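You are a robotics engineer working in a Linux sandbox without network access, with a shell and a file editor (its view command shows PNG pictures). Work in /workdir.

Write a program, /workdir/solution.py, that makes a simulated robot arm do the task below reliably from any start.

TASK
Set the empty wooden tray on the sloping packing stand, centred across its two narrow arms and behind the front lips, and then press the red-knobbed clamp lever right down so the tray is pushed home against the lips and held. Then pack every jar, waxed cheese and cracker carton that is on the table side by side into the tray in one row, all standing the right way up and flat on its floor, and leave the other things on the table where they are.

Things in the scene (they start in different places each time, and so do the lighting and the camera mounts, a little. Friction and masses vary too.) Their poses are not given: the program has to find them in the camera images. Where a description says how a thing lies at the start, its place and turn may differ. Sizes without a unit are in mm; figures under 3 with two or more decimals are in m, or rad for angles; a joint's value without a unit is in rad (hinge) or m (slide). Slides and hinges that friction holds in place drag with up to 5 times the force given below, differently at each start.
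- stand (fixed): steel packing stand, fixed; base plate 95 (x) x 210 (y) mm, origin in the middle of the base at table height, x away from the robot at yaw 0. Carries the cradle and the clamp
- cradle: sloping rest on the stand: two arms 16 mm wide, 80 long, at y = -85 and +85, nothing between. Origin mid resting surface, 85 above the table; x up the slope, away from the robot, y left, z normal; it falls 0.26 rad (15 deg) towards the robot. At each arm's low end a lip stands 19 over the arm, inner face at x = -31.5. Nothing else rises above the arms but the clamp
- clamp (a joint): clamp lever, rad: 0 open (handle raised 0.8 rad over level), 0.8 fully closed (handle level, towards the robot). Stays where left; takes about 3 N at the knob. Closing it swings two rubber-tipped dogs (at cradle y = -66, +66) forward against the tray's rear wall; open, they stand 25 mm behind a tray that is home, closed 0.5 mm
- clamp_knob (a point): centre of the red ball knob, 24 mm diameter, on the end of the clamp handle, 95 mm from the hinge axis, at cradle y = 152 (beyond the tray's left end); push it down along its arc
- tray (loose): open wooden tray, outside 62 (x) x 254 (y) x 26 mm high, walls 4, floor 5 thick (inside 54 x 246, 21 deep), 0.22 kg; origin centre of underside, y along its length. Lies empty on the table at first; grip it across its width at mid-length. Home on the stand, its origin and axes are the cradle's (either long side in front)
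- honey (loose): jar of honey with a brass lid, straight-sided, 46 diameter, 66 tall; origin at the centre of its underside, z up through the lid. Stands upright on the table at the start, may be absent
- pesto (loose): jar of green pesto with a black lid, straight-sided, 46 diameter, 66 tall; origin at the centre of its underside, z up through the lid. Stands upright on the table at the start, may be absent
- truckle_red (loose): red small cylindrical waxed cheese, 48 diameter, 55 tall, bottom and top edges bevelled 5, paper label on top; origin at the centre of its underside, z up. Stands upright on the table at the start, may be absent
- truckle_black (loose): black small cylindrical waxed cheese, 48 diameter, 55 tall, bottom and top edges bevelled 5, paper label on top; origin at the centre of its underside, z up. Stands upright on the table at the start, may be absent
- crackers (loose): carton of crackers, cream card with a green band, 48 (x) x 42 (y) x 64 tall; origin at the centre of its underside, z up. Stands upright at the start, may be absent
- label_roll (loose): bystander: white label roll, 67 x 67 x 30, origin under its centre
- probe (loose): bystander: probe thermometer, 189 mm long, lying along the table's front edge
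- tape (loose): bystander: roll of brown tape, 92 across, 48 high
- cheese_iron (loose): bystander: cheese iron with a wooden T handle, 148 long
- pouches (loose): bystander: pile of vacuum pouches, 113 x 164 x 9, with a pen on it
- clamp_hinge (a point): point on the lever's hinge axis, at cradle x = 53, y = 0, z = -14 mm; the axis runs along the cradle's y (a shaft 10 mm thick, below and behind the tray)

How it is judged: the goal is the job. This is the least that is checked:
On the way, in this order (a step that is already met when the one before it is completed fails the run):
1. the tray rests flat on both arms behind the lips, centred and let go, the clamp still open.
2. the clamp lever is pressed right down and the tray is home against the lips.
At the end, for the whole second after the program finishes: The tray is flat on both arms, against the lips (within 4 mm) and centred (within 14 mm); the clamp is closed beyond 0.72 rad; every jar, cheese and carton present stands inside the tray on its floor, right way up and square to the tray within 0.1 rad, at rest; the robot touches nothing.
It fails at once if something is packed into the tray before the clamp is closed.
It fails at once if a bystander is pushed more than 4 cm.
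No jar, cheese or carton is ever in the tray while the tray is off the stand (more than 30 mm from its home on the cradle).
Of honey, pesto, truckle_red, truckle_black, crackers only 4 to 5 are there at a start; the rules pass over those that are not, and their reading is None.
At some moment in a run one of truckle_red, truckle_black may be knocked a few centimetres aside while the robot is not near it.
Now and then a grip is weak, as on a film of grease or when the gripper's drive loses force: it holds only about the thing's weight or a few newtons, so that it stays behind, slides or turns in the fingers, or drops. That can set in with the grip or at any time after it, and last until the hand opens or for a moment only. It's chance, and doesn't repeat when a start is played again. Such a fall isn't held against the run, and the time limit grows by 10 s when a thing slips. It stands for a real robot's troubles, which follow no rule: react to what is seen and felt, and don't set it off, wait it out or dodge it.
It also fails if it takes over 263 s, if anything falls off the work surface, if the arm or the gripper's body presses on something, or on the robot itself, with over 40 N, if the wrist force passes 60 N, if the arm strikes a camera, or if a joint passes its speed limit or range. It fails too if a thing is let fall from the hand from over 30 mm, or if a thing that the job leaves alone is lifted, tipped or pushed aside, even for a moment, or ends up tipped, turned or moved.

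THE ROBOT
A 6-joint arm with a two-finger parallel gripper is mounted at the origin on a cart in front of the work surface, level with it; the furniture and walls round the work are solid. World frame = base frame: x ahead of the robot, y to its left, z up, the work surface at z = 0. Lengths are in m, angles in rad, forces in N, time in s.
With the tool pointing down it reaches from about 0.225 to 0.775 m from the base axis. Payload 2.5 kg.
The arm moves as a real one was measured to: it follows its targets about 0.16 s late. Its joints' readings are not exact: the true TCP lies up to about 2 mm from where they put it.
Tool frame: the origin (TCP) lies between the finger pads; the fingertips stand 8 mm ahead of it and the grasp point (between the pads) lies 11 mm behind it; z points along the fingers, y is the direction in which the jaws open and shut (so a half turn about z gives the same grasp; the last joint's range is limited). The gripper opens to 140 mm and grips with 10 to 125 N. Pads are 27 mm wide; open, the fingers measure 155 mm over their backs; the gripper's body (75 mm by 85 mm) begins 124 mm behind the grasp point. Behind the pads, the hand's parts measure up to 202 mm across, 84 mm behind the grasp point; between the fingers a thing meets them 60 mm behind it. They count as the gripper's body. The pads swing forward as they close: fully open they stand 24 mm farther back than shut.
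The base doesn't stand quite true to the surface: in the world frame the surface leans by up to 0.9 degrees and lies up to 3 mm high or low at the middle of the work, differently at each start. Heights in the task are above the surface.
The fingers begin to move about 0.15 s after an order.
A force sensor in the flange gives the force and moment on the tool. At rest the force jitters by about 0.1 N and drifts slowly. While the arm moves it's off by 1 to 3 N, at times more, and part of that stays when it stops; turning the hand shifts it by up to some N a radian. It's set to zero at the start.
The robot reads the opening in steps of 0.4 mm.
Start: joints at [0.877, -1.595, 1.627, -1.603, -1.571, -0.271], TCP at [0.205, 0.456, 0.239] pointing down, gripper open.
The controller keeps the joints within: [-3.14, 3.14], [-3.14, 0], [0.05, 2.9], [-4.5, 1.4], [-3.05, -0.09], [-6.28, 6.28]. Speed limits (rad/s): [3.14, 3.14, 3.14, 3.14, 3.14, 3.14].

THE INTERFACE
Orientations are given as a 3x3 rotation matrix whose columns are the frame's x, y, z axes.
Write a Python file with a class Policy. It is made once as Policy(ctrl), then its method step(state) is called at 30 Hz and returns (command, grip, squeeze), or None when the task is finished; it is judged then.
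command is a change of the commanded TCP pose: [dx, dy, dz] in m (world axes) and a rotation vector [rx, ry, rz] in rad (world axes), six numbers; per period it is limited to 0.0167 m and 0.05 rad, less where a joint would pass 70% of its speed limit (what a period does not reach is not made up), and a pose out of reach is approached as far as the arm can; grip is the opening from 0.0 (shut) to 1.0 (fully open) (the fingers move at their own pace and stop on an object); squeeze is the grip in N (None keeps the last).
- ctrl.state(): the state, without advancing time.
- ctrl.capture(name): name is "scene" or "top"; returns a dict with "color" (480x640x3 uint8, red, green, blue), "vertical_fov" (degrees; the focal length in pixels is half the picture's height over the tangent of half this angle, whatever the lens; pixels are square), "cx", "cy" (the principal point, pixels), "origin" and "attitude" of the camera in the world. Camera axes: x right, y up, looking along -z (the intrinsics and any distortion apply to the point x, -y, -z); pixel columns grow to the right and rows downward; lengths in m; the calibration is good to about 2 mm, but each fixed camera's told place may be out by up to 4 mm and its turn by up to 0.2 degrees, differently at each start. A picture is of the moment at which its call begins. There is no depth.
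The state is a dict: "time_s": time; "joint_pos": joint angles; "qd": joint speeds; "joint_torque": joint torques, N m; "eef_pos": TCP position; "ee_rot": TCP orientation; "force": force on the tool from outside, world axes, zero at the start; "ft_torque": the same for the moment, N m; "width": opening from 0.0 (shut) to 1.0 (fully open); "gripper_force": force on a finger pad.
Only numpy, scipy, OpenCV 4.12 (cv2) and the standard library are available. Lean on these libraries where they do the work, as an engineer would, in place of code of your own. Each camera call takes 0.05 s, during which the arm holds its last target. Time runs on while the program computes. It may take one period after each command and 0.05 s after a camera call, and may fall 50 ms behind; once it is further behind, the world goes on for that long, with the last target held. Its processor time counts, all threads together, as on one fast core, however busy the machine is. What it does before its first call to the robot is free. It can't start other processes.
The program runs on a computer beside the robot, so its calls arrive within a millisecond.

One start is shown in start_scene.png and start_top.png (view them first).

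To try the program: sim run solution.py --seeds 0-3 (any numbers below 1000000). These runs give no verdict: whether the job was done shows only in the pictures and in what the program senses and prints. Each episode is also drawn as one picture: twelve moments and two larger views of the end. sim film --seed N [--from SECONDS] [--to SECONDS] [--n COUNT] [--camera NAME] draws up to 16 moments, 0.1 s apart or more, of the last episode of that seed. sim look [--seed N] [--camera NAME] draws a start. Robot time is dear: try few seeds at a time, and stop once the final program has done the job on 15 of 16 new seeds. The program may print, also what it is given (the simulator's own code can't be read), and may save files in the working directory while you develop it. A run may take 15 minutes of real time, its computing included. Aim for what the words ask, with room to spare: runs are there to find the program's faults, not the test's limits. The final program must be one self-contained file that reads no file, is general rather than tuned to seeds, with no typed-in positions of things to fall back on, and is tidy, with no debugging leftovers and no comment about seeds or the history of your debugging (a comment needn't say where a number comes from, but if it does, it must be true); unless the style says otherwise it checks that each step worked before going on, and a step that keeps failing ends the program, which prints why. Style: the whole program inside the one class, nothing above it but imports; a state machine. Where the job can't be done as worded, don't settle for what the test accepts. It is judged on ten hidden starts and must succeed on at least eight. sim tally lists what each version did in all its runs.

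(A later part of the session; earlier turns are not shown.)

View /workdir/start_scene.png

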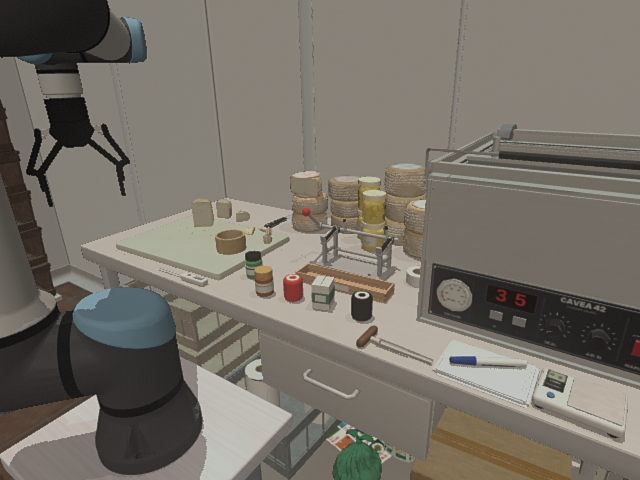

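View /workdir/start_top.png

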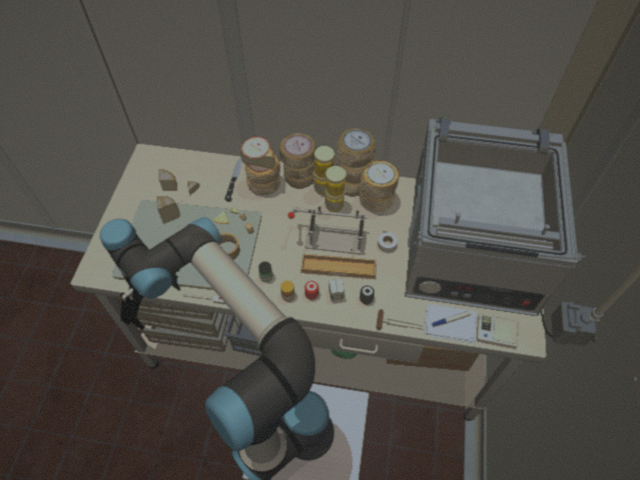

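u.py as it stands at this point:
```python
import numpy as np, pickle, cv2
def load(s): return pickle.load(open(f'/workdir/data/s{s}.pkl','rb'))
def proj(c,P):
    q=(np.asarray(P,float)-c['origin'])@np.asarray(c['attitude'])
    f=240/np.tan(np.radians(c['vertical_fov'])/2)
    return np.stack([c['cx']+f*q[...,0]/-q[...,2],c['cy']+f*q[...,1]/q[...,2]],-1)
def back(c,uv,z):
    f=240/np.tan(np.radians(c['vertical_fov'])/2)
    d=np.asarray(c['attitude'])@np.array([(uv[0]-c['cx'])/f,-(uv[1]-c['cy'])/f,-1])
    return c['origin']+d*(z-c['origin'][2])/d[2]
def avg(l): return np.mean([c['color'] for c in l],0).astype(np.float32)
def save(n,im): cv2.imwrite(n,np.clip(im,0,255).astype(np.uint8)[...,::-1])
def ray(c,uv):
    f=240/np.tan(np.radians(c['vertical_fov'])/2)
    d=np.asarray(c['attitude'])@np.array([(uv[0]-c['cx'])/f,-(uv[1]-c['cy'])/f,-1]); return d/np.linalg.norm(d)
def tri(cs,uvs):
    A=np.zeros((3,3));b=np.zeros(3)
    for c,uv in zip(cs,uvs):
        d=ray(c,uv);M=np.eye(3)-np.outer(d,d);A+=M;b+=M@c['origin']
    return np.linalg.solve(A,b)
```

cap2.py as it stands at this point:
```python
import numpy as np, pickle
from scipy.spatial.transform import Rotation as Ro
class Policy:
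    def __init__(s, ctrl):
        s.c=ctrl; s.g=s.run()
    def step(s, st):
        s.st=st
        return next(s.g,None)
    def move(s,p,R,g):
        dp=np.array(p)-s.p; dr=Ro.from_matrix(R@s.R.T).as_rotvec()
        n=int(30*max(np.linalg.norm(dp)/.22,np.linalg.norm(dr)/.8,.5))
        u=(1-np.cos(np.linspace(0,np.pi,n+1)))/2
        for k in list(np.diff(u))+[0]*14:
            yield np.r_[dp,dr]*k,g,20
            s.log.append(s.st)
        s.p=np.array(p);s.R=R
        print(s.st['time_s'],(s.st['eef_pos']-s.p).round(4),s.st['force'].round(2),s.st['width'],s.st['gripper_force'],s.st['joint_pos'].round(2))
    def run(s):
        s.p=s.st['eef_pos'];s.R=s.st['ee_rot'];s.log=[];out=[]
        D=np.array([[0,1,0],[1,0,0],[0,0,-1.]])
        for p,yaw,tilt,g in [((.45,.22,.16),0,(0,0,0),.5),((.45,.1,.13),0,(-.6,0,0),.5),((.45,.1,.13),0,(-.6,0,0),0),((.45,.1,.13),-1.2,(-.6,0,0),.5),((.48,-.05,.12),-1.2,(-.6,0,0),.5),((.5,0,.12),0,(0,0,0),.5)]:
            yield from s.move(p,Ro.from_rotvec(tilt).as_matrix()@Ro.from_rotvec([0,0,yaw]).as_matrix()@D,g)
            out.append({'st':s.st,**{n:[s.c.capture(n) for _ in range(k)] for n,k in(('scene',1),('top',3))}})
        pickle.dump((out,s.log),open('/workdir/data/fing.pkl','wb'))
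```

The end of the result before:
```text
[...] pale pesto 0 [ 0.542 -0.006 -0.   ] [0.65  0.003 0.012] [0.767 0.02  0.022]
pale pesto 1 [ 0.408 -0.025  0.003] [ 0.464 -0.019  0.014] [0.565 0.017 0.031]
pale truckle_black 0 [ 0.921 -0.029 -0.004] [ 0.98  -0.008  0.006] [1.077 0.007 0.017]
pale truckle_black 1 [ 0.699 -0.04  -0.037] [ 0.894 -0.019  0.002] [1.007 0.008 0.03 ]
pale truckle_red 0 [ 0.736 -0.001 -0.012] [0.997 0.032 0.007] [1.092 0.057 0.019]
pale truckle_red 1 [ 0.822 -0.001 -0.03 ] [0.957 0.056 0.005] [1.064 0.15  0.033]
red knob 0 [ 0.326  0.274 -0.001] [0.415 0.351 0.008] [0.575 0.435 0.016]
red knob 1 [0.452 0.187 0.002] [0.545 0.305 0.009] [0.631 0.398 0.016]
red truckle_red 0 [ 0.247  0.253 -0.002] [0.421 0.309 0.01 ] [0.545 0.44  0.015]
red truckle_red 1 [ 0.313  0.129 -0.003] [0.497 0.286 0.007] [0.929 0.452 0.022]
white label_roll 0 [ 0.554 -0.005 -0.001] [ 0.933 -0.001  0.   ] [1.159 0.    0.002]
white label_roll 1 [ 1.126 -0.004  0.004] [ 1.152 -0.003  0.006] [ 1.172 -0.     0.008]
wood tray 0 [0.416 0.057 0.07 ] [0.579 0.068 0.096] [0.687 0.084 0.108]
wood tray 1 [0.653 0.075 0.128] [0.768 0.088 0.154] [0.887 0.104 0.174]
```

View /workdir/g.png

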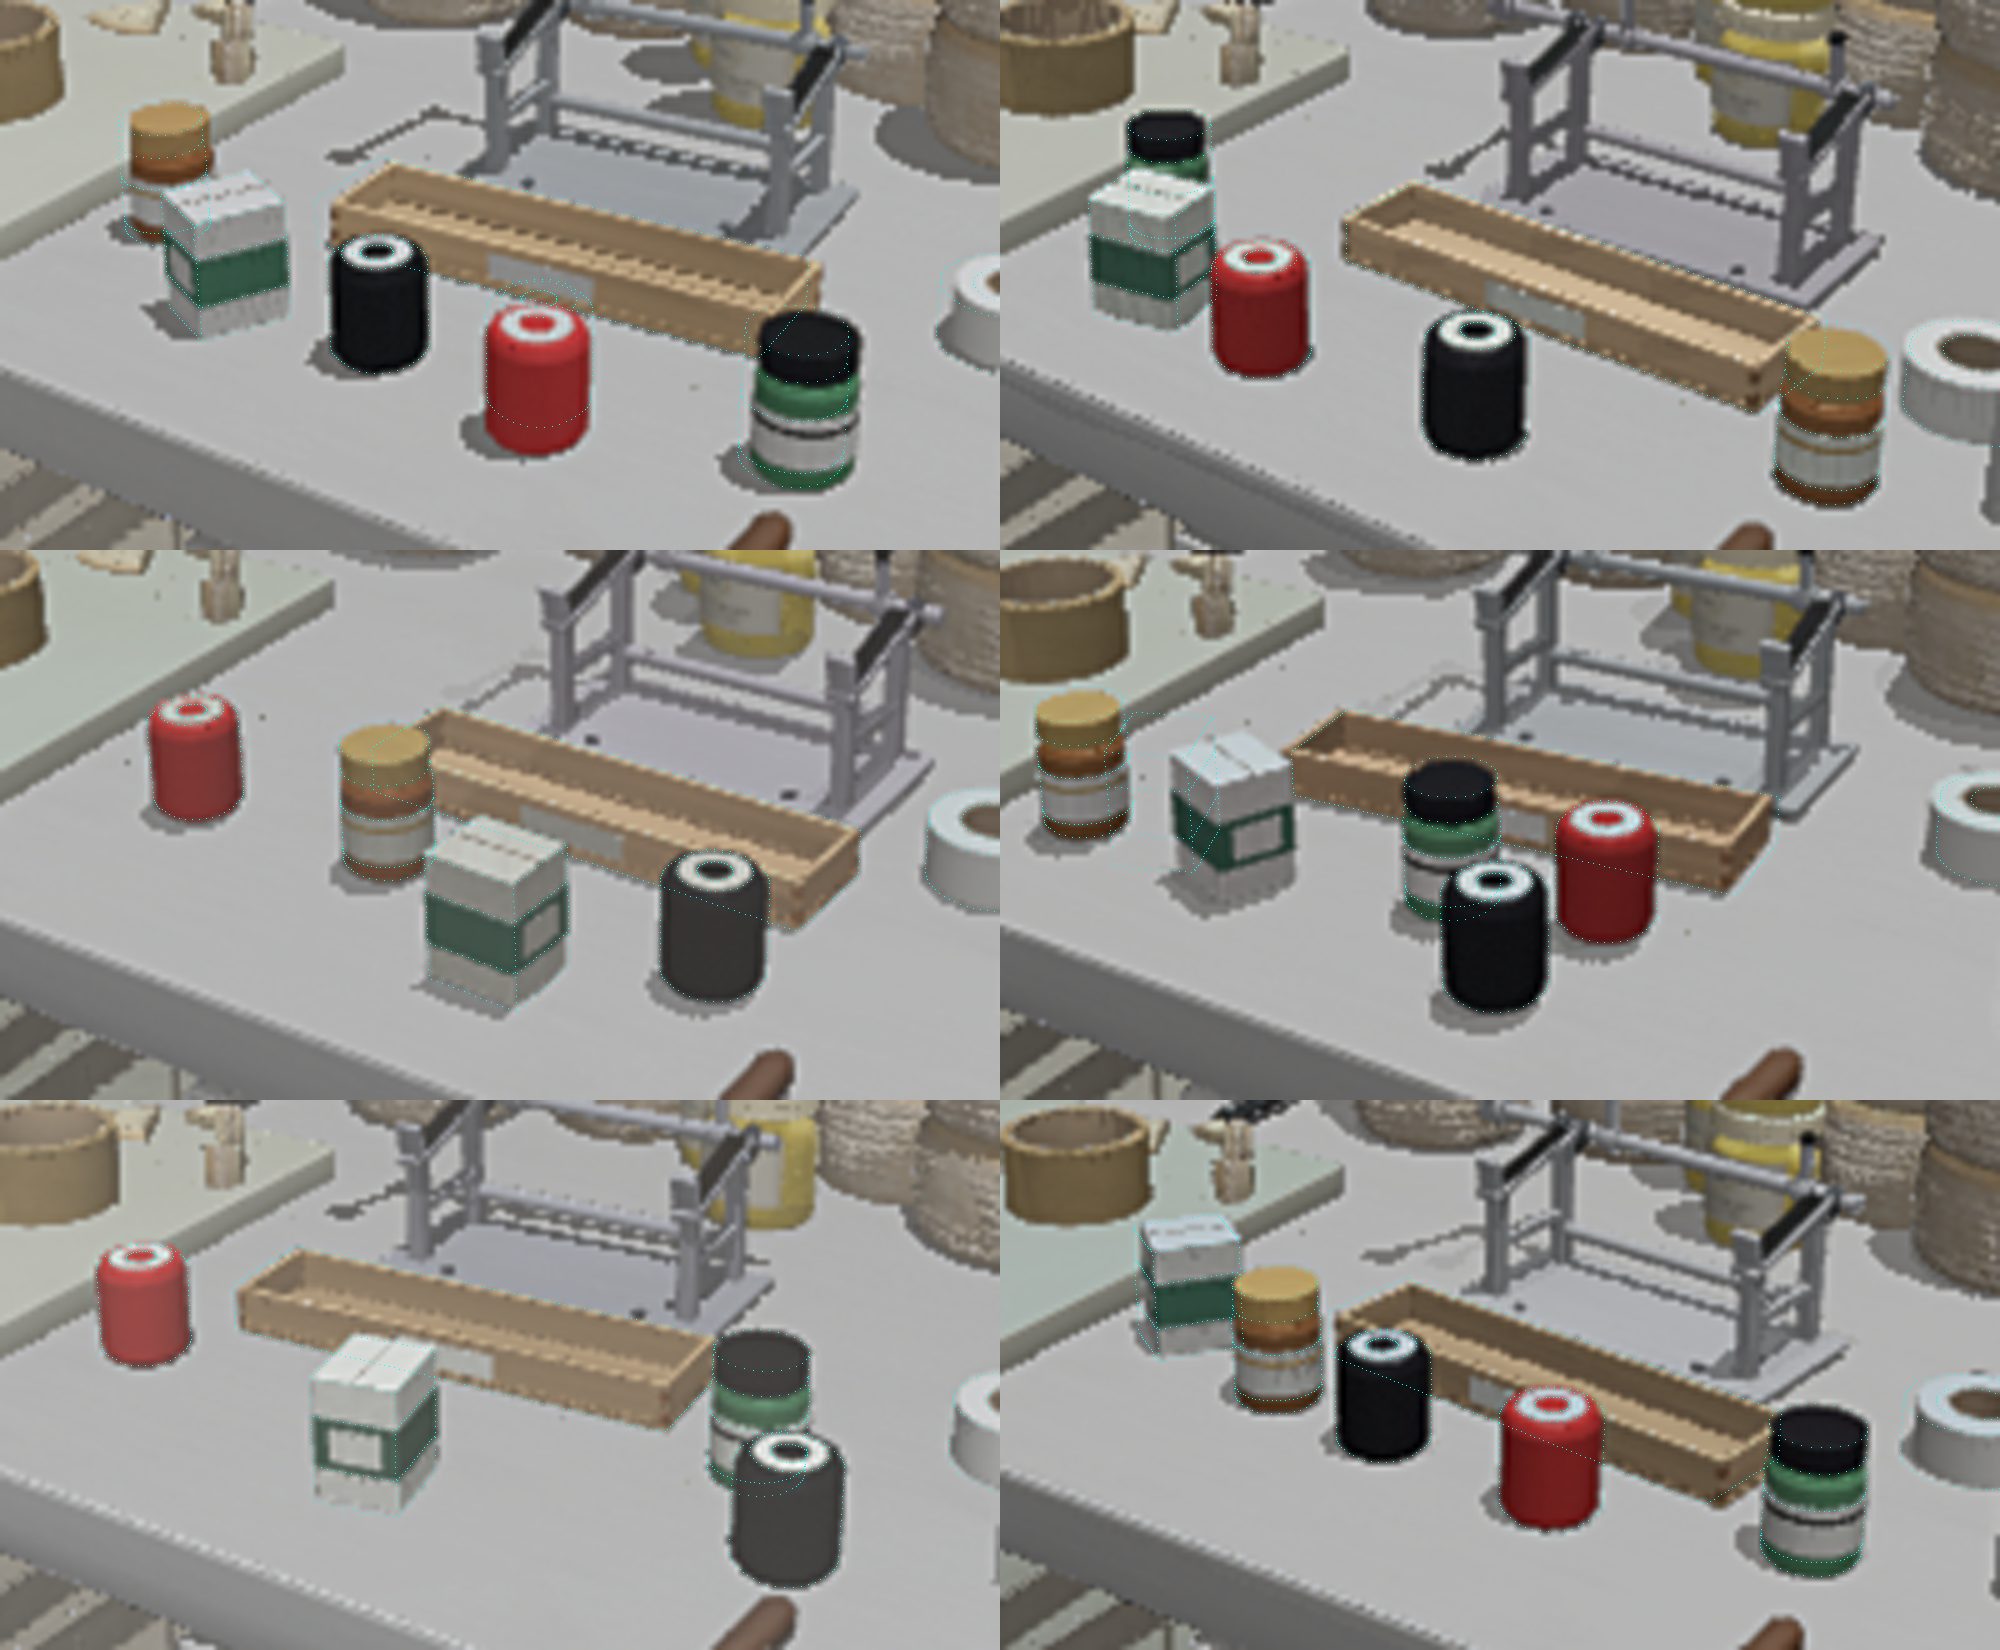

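```bash
cd /workdir; python3 - <<'E'
t=open('cap2.py').read()
a=t.index("        for p,yaw,tilt,g in");b=t.index("\n",a)
t=t[:a]+"        for p,yaw,tilt,g in [((.12,.42,.25),.4,(0,0,0),0),((.46,.22,.15),0,(.7,0,0),0),((.52,.1,.15),0,(0,0,0),0),((.48,-.07,.14),0,(-.95,0,0),0),((.62,-.02,.18),0,(-.95,0,0),0)]:"+t[b:]
t=t.replace("open('/workdir/data/fing.pkl','wb')","open('/workdir/data/f_%.5f.pkl'%out[0]['top'][0]['origin'][0],'wb')").replace("/.22","/.25").replace("/.8,","/.7,")
open('cap2.py','w').write(t)
E
sim run cap2.py --seeds 1,4,9,15 | tail -32; ls data
python3 - <<'E'
from u import *
import glob
rows=[]
for f in sorted(glob.glob('data/f_*'))[:2]:
  out,log=pickle.load(open(f,'rb'))
  for n in('scene','top'):
    T=[]
    for d in out[1:]:
        c=d[n][0];p=proj(c,d['st']['eef_pos']);u,v=p.astype(int)
        t=cv2.resize(avg(d[n])[v-45:v+25,u-40:u+40],None,fx=5,fy=5,interpolation=cv2.INTER_NEAREST)
        cv2.circle(t,(int((p[0]-u+40.5)*5),int((p[1]-v+45.5)*5)),3,(255,0,0),-1);T.append(t)
    T.append(cv2.resize(avg(out[0][n]),(466,350)))
    rows+=[np.hstack(T)]
save('g.png',np.vstack(rows))
E
```

View /workdir/g.png

```text
    5.5667 [-0.  0. -0.] [0.92 1.62 0.49] 0.0 0.0 [-0.07 -1.49  1.75 -1.83 -1.57 -1.64]
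    7.5667 [-0.  0. -0.] [0.47 3.9  0.37] 0.0 0.0 [ 0.14 -1.37  1.98 -1.99 -2.51 -1.33]
    8.8333 [-0.0001 -0.     -0.    ] [0.51 3.8  0.47] 0.0 0.0 [ 0.19 -1.1   1.47 -1.69 -2.5  -1.26]
seed 4: ran (10.33 s)
  peaks (forces smoothed over 0.04 s; joint_speed as a share of its limit): {'wrist_N': 2.05, 'joint_speed': 0.46}
  printed:
    1.6333 [0. 0. 0.] [ 1.92 -0.99  0.24] 0.0 0.0 [ 0.98 -1.75  1.74 -1.56 -1.57 -0.99]
    3.9 [-0.  0. -0.] [ 0.86 -0.19 -1.55] 0.0 0.0 [-0.29 -1.61  2.02 -1.75 -0.9  -1.94]
    5.5667 [-0.  0. -0.] [ 1.09 -0.04  0.18] 0.0 0.0 [-0.07 -1.49  1.75 -1.83 -1.57 -1.64]
    7.5667 [ 0.  0. -0.] [1.36 1.92 1.04] 0.0 0.0 [ 0.14 -1.37  1.98 -1.99 -2.51 -1.33]
    8.8333 [-0.0001 -0.     -0.    ] [0.8  0.89 0.99] 0.0 0.0 [ 0.19 -1.1   1.47 -1.69 -2.5  -1.26]
seed 9: ran (10.33 s)
  peaks (forces smoothed over 0.04 s; joint_speed as a share of its limit): {'wrist_N': 2.05, 'joint_speed': 0.46}
  printed:
    1.6333 [0. 0. 0.] [-0.08  1.49 -0.49] 0.0 0.0 [ 0.98 -1.75  1.74 -1.56 -1.57 -0.99]
    3.9 [-0.  0.  0.] [-0.08  0.35 -0.56] 0.0 0.0 [-0.29 -1.61  2.02 -1.75 -0.9  -1.94]
    5.5667 [-0.  0. -0.] [ 0.06  0.54 -0.52] 0.0 0.0 [-0.07 -1.49  1.75 -1.83 -1.57 -1.64]
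    7.5667 [ 0.  0. -0.] [ 0.1   1.05 -0.79] 0.0 0.0 [ 0.14 -1.37  1.98 -1.99 -2.51 -1.33]
    8.8333 [-0.0001 -0.     -0.    ] [-0.32  1.   -0.86] 0.0 0.0 [ 0.19 -1.1   1.47 -1.69 -2.5  -1.26]
seed 15: ran (10.33 s)
  peaks (forces smoothed over 0.04 s; joint_speed as a share of its limit): {'wrist_N': 2.05, 'joint_speed': 0.46}
  printed:
    1.6333 [ 0.  0. -0.] [-1.22  0.46  0.05] 0.0 0.0 [ 0.98 -1.75  1.74 -1.56 -1.57 -0.99]
    3.9 [-0.  0. -0.] [-1.54  0.18  1.31] 0.0 0.0 [-0.29 -1.61  2.02 -1.75 -0.9  -1.94]
    5.5667 [-0.  0. -0.] [-1.07  0.39  0.19] 0.0 0.0 [-0.07 -1.49  1.75 -1.83 -1.57 -1.64]
    7.5667 [-0.  0. -0.] [-1.04 -0.42 -0.73] 0.0 0.0 [ 0.14 -1.37  1.98 -1.99 -2.51 -1.33]
    8.8333 [-0.0001 -0.     -0.    ] [-1.28 -0.34 -0.7 ] 0.0 0.0 [ 0.19 -1.1   1.47 -1.69 -2.5  -1.26]
seed 1 drawn, picture: /workdir/pics/film_21_1.png
seed 4 drawn, picture: /workdir/pics/film_21_4.png
seed 9 drawn, picture: /workdir/pics/film_21_9.png
seed 15 drawn, picture: /workdir/pics/film_21_15.png
4 run
f_-0.36395.pkl
f_-0.36799.pkl
f_-0.39558.pkl
f_-0.41019.pkl
fing.pkl
s0.pkl
s1.pkl
s10.pkl
s11.pkl
s12.pkl
s13.pkl
s14.pkl
s15.pkl
s2.pkl
s3.pkl
s4.pkl
s5.pkl
s6.pkl
s7.pkl
s8.pkl
s9.pkl
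```

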